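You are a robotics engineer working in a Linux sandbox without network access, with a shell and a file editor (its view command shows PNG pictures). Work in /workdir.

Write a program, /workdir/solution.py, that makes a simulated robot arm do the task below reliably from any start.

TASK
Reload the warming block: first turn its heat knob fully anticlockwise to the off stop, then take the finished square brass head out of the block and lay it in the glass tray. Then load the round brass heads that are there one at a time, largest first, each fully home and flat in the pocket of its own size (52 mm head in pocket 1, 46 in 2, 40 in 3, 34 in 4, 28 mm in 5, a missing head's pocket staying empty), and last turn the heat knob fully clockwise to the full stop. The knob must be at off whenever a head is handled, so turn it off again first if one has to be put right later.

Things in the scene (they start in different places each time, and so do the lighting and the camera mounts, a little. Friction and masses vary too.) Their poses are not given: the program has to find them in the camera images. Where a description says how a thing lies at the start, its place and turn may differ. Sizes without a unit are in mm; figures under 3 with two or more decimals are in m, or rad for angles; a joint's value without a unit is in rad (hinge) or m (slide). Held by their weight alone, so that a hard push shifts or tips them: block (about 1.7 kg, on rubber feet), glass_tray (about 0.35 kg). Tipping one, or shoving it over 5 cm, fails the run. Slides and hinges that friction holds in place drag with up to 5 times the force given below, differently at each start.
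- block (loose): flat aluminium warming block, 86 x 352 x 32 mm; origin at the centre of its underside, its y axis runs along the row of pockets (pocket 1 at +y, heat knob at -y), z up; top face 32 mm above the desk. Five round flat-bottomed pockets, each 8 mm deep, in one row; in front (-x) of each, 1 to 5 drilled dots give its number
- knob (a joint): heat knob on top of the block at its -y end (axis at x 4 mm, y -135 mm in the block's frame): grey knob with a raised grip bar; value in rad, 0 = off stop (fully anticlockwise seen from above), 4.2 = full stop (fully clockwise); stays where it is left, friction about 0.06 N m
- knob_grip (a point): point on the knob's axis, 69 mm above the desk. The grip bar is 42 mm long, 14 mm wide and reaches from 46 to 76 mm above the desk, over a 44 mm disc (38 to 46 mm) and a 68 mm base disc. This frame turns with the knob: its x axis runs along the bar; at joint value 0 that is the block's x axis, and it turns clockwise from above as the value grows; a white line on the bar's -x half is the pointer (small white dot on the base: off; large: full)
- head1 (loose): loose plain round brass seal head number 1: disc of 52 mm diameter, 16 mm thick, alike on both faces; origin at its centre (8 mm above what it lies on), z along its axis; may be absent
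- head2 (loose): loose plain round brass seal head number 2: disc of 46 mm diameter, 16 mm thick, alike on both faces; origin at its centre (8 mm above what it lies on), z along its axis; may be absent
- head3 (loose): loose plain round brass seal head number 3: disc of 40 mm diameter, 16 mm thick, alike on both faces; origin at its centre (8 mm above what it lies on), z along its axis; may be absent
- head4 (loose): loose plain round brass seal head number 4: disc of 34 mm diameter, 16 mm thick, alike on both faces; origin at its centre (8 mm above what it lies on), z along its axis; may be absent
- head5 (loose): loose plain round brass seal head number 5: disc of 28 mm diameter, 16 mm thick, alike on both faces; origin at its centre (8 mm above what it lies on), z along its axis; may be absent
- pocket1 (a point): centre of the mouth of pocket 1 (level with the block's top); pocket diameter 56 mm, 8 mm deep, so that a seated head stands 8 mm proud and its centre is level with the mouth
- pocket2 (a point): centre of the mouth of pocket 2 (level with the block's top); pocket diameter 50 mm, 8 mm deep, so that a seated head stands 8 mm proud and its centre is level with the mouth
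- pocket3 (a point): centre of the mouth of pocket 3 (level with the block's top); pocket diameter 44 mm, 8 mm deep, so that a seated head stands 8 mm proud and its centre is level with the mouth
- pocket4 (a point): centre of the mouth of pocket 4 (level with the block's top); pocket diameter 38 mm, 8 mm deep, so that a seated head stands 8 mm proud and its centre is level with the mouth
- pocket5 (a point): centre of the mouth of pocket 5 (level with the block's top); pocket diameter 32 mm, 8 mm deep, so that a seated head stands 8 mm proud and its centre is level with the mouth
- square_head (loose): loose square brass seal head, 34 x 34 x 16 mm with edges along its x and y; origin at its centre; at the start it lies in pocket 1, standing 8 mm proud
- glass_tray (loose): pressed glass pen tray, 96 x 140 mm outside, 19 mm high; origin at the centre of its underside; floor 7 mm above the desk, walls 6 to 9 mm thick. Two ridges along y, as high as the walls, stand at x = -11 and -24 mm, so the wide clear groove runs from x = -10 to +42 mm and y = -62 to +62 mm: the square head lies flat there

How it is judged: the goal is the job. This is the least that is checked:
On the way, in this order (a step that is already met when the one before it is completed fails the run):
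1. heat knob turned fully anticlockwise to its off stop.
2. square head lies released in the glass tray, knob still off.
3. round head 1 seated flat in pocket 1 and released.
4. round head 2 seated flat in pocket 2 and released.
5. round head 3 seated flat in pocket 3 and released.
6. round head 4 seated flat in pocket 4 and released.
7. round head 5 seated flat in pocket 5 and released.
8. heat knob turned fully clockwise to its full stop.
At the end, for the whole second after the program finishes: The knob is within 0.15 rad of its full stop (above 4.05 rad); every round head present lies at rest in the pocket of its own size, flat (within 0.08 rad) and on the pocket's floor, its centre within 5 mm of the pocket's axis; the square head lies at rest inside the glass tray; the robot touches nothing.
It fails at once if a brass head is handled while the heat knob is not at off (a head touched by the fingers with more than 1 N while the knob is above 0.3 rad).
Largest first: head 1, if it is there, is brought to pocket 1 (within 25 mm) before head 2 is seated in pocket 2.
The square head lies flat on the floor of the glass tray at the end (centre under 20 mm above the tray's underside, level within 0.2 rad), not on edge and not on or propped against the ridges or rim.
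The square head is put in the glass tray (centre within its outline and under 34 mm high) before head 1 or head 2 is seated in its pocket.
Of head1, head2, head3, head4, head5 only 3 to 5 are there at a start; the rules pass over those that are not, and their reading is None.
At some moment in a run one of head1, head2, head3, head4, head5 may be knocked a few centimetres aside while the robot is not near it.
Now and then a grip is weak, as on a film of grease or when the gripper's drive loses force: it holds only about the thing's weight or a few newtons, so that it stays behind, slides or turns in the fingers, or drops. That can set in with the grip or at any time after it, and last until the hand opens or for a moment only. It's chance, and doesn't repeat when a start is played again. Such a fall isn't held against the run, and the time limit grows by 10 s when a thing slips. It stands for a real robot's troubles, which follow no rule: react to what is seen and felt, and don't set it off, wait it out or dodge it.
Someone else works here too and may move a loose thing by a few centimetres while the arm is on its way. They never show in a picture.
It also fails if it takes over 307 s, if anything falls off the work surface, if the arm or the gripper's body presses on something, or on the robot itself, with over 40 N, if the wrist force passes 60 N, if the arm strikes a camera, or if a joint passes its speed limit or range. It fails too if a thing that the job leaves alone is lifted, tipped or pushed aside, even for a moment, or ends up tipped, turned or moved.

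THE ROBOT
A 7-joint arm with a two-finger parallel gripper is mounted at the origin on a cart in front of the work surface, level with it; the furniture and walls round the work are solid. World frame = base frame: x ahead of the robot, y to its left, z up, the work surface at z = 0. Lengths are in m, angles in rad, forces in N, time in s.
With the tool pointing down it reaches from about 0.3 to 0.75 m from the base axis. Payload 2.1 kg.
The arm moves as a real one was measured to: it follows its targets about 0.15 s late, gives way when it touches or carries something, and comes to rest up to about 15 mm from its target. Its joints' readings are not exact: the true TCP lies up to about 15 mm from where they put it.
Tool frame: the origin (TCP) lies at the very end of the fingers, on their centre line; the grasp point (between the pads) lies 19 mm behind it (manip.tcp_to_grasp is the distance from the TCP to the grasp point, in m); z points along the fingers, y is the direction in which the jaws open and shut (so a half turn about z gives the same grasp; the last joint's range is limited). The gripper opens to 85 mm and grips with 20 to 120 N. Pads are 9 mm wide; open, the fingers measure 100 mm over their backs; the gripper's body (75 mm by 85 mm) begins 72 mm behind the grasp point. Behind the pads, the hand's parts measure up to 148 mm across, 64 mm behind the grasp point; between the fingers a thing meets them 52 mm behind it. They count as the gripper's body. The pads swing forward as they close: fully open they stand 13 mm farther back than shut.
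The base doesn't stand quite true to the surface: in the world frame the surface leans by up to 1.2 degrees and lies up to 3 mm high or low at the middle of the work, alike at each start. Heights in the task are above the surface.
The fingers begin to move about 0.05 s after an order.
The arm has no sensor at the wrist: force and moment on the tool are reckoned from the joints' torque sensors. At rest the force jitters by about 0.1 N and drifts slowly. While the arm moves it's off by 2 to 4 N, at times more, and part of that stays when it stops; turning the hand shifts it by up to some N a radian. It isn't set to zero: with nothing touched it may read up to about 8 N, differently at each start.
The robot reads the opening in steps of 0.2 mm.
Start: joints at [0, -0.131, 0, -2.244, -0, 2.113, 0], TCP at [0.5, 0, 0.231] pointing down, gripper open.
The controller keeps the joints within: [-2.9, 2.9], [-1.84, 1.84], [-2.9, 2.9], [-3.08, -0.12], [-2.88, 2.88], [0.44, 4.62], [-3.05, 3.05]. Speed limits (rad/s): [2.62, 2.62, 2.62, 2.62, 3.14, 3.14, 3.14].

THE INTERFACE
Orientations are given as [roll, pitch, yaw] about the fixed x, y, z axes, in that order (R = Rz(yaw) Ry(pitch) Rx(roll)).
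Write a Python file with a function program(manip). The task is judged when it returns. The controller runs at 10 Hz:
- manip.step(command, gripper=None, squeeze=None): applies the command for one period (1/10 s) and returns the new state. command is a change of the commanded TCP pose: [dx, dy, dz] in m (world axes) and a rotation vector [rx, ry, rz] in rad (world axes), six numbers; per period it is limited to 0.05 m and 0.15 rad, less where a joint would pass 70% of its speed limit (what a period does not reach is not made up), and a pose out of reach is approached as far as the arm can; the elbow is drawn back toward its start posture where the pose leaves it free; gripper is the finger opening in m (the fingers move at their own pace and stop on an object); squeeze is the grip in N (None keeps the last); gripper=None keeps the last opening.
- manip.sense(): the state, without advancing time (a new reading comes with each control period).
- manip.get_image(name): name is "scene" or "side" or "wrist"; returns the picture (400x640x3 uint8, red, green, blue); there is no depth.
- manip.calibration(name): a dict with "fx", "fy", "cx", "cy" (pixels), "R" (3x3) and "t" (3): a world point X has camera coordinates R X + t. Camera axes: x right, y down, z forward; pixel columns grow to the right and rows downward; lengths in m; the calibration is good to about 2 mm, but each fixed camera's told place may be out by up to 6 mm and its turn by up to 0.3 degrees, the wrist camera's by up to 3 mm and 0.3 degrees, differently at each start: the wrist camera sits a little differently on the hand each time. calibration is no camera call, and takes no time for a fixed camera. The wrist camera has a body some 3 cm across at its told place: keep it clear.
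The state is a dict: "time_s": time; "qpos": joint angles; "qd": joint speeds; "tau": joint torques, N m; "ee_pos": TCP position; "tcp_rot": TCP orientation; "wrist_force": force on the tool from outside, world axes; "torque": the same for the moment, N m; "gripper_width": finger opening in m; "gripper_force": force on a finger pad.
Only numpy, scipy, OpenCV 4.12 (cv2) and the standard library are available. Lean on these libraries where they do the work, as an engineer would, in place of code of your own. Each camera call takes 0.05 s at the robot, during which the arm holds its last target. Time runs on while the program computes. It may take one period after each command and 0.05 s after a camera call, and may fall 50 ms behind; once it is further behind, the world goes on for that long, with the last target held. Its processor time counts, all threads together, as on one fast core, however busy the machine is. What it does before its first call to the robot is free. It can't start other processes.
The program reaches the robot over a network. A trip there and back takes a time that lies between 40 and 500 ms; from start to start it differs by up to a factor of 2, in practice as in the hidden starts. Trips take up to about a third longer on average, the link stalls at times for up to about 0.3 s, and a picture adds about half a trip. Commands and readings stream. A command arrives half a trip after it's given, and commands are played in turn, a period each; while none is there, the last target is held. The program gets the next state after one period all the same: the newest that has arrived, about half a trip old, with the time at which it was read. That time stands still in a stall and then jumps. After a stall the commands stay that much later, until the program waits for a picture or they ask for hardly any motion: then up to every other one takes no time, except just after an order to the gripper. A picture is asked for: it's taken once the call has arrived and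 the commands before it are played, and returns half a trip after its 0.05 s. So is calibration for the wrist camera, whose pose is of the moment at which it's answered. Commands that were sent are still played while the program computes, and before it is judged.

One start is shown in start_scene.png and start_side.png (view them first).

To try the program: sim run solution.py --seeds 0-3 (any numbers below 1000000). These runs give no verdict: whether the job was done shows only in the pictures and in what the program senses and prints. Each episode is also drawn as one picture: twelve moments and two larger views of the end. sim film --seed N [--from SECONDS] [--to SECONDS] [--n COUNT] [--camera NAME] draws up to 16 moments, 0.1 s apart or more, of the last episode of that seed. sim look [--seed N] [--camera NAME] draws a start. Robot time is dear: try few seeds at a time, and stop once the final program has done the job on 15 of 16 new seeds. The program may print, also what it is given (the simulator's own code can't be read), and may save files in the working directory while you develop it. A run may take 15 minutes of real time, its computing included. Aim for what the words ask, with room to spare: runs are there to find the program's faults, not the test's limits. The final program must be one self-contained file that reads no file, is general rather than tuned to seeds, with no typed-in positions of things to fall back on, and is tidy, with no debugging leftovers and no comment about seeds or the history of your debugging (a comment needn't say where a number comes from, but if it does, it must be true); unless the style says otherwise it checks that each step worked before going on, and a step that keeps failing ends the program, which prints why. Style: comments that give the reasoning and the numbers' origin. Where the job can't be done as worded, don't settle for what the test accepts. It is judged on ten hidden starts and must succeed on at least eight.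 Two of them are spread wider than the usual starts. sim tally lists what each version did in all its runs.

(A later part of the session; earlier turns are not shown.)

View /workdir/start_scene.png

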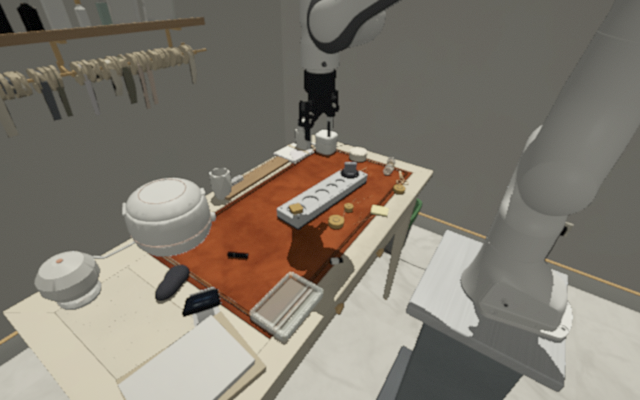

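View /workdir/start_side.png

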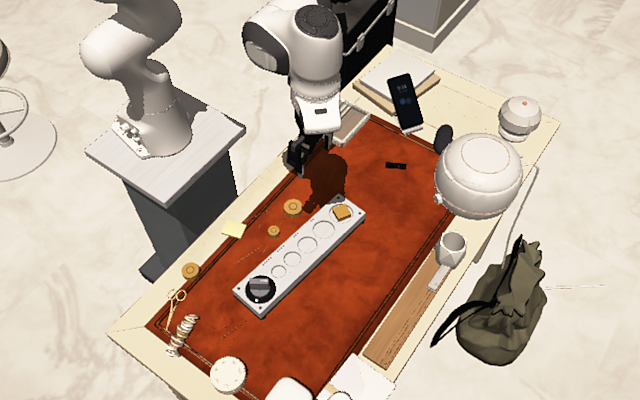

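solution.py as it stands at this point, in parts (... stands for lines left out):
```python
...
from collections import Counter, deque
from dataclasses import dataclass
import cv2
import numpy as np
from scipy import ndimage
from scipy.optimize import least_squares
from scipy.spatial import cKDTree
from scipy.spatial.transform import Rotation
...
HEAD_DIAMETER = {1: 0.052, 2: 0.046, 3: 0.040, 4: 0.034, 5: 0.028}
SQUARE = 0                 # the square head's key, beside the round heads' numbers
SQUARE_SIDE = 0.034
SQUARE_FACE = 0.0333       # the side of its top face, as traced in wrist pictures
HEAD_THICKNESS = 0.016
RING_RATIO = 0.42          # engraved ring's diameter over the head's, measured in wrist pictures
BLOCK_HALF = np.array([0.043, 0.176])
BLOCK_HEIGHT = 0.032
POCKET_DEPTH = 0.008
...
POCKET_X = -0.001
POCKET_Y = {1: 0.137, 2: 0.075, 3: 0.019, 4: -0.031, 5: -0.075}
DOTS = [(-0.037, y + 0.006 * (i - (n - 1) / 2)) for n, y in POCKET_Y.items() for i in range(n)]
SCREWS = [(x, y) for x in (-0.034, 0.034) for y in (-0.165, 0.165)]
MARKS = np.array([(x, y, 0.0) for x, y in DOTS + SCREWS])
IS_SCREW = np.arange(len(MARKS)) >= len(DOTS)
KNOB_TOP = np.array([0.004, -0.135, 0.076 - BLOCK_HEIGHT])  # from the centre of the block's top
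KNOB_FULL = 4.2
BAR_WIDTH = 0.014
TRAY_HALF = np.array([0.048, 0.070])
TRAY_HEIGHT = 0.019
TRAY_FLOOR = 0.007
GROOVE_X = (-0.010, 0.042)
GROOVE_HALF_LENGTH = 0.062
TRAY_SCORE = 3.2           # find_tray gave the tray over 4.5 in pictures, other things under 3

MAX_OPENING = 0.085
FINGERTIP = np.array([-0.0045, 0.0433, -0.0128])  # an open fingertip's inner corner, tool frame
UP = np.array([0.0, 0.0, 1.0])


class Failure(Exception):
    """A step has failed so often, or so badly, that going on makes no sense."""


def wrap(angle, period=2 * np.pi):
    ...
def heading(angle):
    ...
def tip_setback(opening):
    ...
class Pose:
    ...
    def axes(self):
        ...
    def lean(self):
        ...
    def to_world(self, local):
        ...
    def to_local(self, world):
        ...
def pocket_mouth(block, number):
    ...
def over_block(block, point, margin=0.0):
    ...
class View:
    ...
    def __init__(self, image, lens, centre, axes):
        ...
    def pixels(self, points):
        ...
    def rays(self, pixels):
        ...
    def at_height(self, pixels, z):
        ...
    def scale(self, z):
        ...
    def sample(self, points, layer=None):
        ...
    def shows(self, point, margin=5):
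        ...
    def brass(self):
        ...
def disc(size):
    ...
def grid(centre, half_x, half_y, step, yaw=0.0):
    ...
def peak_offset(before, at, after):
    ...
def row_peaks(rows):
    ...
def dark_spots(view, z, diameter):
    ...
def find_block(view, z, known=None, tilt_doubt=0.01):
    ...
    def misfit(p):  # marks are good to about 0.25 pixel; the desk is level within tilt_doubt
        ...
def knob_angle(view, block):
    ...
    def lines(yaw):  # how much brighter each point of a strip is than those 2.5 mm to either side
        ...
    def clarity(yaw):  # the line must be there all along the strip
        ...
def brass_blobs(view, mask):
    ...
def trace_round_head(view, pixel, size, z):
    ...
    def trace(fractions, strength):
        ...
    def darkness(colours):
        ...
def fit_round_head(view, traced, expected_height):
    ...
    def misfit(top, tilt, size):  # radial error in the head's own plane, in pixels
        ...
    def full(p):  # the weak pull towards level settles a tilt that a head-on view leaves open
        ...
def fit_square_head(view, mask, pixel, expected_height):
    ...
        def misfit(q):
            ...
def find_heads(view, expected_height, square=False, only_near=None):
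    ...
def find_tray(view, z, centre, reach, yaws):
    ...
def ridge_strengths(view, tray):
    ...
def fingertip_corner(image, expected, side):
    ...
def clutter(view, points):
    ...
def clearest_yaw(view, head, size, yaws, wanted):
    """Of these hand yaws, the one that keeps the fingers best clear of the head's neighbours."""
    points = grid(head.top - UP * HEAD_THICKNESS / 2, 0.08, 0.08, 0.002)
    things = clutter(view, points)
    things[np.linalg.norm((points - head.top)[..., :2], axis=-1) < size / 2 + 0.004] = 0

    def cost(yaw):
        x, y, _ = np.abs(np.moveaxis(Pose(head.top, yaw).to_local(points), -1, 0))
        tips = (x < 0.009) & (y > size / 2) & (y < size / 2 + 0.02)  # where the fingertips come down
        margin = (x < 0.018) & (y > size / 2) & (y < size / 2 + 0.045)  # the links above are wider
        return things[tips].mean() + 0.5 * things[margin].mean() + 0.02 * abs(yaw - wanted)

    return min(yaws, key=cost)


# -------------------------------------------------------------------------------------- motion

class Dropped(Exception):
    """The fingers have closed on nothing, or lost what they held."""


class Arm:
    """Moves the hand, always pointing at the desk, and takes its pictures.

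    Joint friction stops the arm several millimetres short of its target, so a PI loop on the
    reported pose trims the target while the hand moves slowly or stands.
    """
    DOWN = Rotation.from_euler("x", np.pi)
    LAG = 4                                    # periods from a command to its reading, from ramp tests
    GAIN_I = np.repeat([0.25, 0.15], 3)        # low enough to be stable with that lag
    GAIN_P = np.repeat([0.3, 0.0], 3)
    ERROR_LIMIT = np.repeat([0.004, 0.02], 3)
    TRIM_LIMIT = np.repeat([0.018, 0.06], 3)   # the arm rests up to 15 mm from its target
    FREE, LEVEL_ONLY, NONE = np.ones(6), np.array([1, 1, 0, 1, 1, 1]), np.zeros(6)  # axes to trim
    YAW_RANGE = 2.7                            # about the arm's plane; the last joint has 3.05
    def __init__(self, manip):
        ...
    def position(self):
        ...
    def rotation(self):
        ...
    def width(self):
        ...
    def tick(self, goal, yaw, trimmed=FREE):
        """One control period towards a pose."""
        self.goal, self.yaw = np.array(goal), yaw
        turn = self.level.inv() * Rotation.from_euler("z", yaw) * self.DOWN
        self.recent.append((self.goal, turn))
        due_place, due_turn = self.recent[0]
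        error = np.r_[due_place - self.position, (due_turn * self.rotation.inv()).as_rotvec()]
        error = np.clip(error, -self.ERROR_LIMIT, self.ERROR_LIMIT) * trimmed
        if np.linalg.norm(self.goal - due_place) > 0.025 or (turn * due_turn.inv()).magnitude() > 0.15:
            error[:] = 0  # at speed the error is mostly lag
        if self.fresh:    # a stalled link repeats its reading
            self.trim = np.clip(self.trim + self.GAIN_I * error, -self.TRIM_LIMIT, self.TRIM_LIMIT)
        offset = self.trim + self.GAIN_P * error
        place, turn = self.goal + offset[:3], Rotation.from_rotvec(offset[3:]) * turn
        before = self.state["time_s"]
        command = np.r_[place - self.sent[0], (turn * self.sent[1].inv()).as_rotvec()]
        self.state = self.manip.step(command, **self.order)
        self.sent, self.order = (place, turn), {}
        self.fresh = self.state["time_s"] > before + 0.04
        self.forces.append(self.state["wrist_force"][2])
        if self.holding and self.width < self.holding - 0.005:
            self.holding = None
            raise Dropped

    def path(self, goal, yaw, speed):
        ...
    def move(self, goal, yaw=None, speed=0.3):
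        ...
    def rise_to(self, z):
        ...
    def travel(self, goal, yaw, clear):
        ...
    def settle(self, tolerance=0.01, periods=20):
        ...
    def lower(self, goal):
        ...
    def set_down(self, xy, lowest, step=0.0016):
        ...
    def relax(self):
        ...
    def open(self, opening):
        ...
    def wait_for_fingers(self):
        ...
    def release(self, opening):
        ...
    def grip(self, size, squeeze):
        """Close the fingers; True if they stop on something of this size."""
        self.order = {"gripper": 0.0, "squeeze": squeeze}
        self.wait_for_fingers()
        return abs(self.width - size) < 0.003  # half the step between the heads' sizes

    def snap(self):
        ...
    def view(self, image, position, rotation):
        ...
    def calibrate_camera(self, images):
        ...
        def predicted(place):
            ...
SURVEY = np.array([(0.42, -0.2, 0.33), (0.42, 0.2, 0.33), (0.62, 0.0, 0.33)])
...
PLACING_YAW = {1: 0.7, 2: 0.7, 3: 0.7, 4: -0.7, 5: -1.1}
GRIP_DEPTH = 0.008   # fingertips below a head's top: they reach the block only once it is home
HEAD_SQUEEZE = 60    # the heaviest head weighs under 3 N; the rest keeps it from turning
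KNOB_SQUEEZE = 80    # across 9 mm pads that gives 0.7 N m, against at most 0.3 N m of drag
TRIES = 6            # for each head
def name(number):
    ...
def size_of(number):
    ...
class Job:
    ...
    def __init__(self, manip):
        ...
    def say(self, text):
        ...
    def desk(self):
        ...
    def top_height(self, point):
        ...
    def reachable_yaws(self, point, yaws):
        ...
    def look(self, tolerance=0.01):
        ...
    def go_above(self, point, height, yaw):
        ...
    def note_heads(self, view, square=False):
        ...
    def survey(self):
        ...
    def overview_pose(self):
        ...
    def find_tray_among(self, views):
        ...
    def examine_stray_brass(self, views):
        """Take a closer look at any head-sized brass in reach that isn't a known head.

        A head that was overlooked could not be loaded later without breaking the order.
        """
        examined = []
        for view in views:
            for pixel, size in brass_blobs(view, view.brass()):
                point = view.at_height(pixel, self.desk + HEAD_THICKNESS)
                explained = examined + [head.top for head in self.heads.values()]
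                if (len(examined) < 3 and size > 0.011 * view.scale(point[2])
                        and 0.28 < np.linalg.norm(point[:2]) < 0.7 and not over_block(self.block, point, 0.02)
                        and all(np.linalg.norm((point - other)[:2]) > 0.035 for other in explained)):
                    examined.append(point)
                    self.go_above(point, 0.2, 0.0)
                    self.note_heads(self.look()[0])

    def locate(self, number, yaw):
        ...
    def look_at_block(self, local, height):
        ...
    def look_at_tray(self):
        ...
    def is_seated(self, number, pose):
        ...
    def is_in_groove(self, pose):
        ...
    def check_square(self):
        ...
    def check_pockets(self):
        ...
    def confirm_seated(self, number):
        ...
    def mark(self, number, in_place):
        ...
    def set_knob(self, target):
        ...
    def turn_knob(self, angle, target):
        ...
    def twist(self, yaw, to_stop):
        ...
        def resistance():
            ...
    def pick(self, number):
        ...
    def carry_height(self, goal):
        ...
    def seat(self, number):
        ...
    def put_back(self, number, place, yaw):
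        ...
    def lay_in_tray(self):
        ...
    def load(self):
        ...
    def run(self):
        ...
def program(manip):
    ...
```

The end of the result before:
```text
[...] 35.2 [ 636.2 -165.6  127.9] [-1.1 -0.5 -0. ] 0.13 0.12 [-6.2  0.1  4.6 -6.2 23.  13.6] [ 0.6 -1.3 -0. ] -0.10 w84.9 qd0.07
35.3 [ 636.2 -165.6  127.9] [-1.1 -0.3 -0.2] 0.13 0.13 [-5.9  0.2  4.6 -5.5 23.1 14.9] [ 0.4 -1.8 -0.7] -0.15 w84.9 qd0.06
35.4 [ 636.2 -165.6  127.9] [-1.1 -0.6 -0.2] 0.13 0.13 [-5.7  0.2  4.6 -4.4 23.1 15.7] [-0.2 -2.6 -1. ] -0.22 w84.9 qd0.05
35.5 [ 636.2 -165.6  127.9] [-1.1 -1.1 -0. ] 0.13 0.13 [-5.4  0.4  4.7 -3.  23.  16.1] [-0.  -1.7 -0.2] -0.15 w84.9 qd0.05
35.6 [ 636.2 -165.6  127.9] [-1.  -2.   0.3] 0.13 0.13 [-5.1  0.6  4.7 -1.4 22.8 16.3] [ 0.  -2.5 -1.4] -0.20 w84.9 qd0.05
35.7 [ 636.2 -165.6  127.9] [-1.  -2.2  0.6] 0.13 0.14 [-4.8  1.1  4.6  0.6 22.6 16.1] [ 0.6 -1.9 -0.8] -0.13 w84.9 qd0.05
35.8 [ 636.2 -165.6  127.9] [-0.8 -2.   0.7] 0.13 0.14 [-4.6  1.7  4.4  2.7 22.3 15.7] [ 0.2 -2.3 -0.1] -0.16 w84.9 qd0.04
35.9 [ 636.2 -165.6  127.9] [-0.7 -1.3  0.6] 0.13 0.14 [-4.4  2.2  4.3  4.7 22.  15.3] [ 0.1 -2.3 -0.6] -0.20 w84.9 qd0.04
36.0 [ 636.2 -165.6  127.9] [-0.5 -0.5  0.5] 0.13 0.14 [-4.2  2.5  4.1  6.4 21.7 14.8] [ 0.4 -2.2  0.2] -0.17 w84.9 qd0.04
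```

```bash
cd /workdir; cat > ed.py <<'E'
class Ed:
    def __init__(s): s.t=open('/workdir/solution.py').read()
    def r(s,a,b,n=1):
        assert s.t.count(a)>=1 and (n==0 or s.t.count(a)==n),(a,s.t.count(a)); s.t=s.t.replace(a,b)
    def span(s,a,b,new):
        assert s.t.count(a)==1,(a,s.t.count(a))
        i=s.t.index(a);j=s.t.index(b,i);s.t=s.t[:i]+new+s.t[j:]
    def w(s):
        open('/workdir/solution.py','w').write(s.t);open('/workdir/dev.py','w').write(s.t+open('/workdir/devtail.py').read())
E
python3 - <<'E'
from ed import Ed
e=Ed()
e.r("np.repeat([0.25, 0.15], 3)","np.repeat([0.25, 0.0], 3)")
e.r("abs(self.width - size) < 0.003 ","abs(self.width + FLEX * squeeze - size) < 0.003 ")
e.r("MAX_OPENING = 0.085\n","MAX_OPENING = 0.085\nFLEX = 4.5e-5\n")
e.r("self.holding - 0.005","self.holding - 0.007")
e.r('''                if (len(examined) < 3 and size > 0.011 * view.scale(point[2])
''','''                red, green, _ = view.sample(grid(point, 0.04, 0.04, 0.004)).reshape(-1, 3).T
                if (len(examined) < 3 and size > 0.011 * view.scale(point[2]) and np.mean(red > 2 * green) > 0.15
''')
e.w()
E
cat >> devtail.py <<'E'
_gp=Arm.grip
def _grip(self,size,sq):
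    r=_gp(self,size,sq);print('      grip t=%.1f size %.0f w %.1f f %.0f'%(self.state['time_s'],size*1e3,self.width*1e3,self.state['gripper_force']),(self.position-self.goal)*1e3);return r
Arm.grip=_grip
E
cat solution.py devtail.py > dev.py; time sim run dev.py --seeds 1
```

```text
seed 1: ran (150.34 s, 0.72 s of it while the program computed)
  peaks (forces smoothed over 0.04 s; joint_speed as a share of its limit): {'wrist_N': 9.83, 'joint_speed': 0.4}; upsets: ['head2 knocked at 40.1 s']
  printed:
    cam True [-2.1 -2.8 -0.4]
     12.1 s  found the block, the tray and heads [1, 2, 5]
     14.4 s  the knob is at 2.05 rad
          grip t=19.2 size 14 w 10.2 f 80 [ 2.4 -1.   0.5]
     26.1 s  the knob is at -0.00 rad
          grip t=31.5 size 34 w 28.8 f 59 [ 0.8 -0.4  0.7]
          set_down t=38.6 from 36.9 to 13.1 above lowest [1.2 0.9]
          groove [ 19.7 -15.8  -2.4] 0.01
     42.1 s  the square head is in its place
          grip t=47.8 size 52 w 47.6 f 65 [3.7 2.2 2.1]
          held t=51.0 1 [ -3.8   0.1 -10.3] [ -1.1 -21.5] to pocket [ -0.    2.3 -43.3]
     53.0 s  head 1 has shifted in the fingers
          set_down t=58.4 from 29.8 to 5.5 above lowest [-0.2 -0.1]
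          grip t=65.1 size 52 w 47.7 f 65 [2.7 1.2 2. ]
          held t=68.2 1 [-2.1 -0.  -9.8] [ -5.6 -41.9] to pocket [  0.2   0.7 -43.9]
     70.9 s  head 1 has shifted in the fingers
          set_down t=76.4 from 29.4 to 5.0 above lowest [0.5 0.2]
          grip t=83.0 size 52 w 47.6 f 64 [3.9 1.8 2.3]
          held t=87.1 1 [-3.7  0.  -9.7] [-11.9 -34.7] to pocket [  0.6   3.5 -45.3]
     89.2 s  head 1 has shifted in the fingers
          set_down t=94.7 from 29.2 to 5.3 above lowest [-0.  0.]
          grip t=101.3 size 52 w 47.6 f 65 [3.8 1.7 2.4]
          held t=104.4 1 [-3.6 -0.  -9.7] [-18.3 -32.2] to pocket [  1.2   1.  -44.4]
    106.4 s  head 1 has shifted in the fingers
          set_down t=111.7 from 29.7 to 5.4 above lowest [0.3 0.1]
          grip t=117.8 size 52 w 47.6 f 65 [3.1 2.1 2.3]
          held t=121.4 1 [-3.1 -0.  -9.3] [ -8.7 -32.6] to pocket [ -0.1   2.6 -44.9]
    123.4 s  head 1 has shifted in the fingers
          set_down t=129.0 from 29.6 to 5.2 above lowest [0.1 0. ]
          grip t=137.1 size 52 w 47.4 f 64 [3.7 1.6 2.6]
          held t=140.1 1 [-3.8 -0.1 -8.8] [-10.6 -48.8] to pocket [  1.6   1.7 -43.5]
    142.7 s  head 1 has shifted in the fingers
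          set_down t=148.3 from 28.3 to 5.5 above lowest [0.5 0.2]
    148.9 s  stopped: head 1 is still not in its place after 6 tries
    level [22.6 35.5 -0. ]
    d/r001.pkl.468
seed 1 drawn, picture: /workdir/pics/film_5_1.png
1 run

real	2m34.310s
user	0m0.029s
sys	0m0.007s
```

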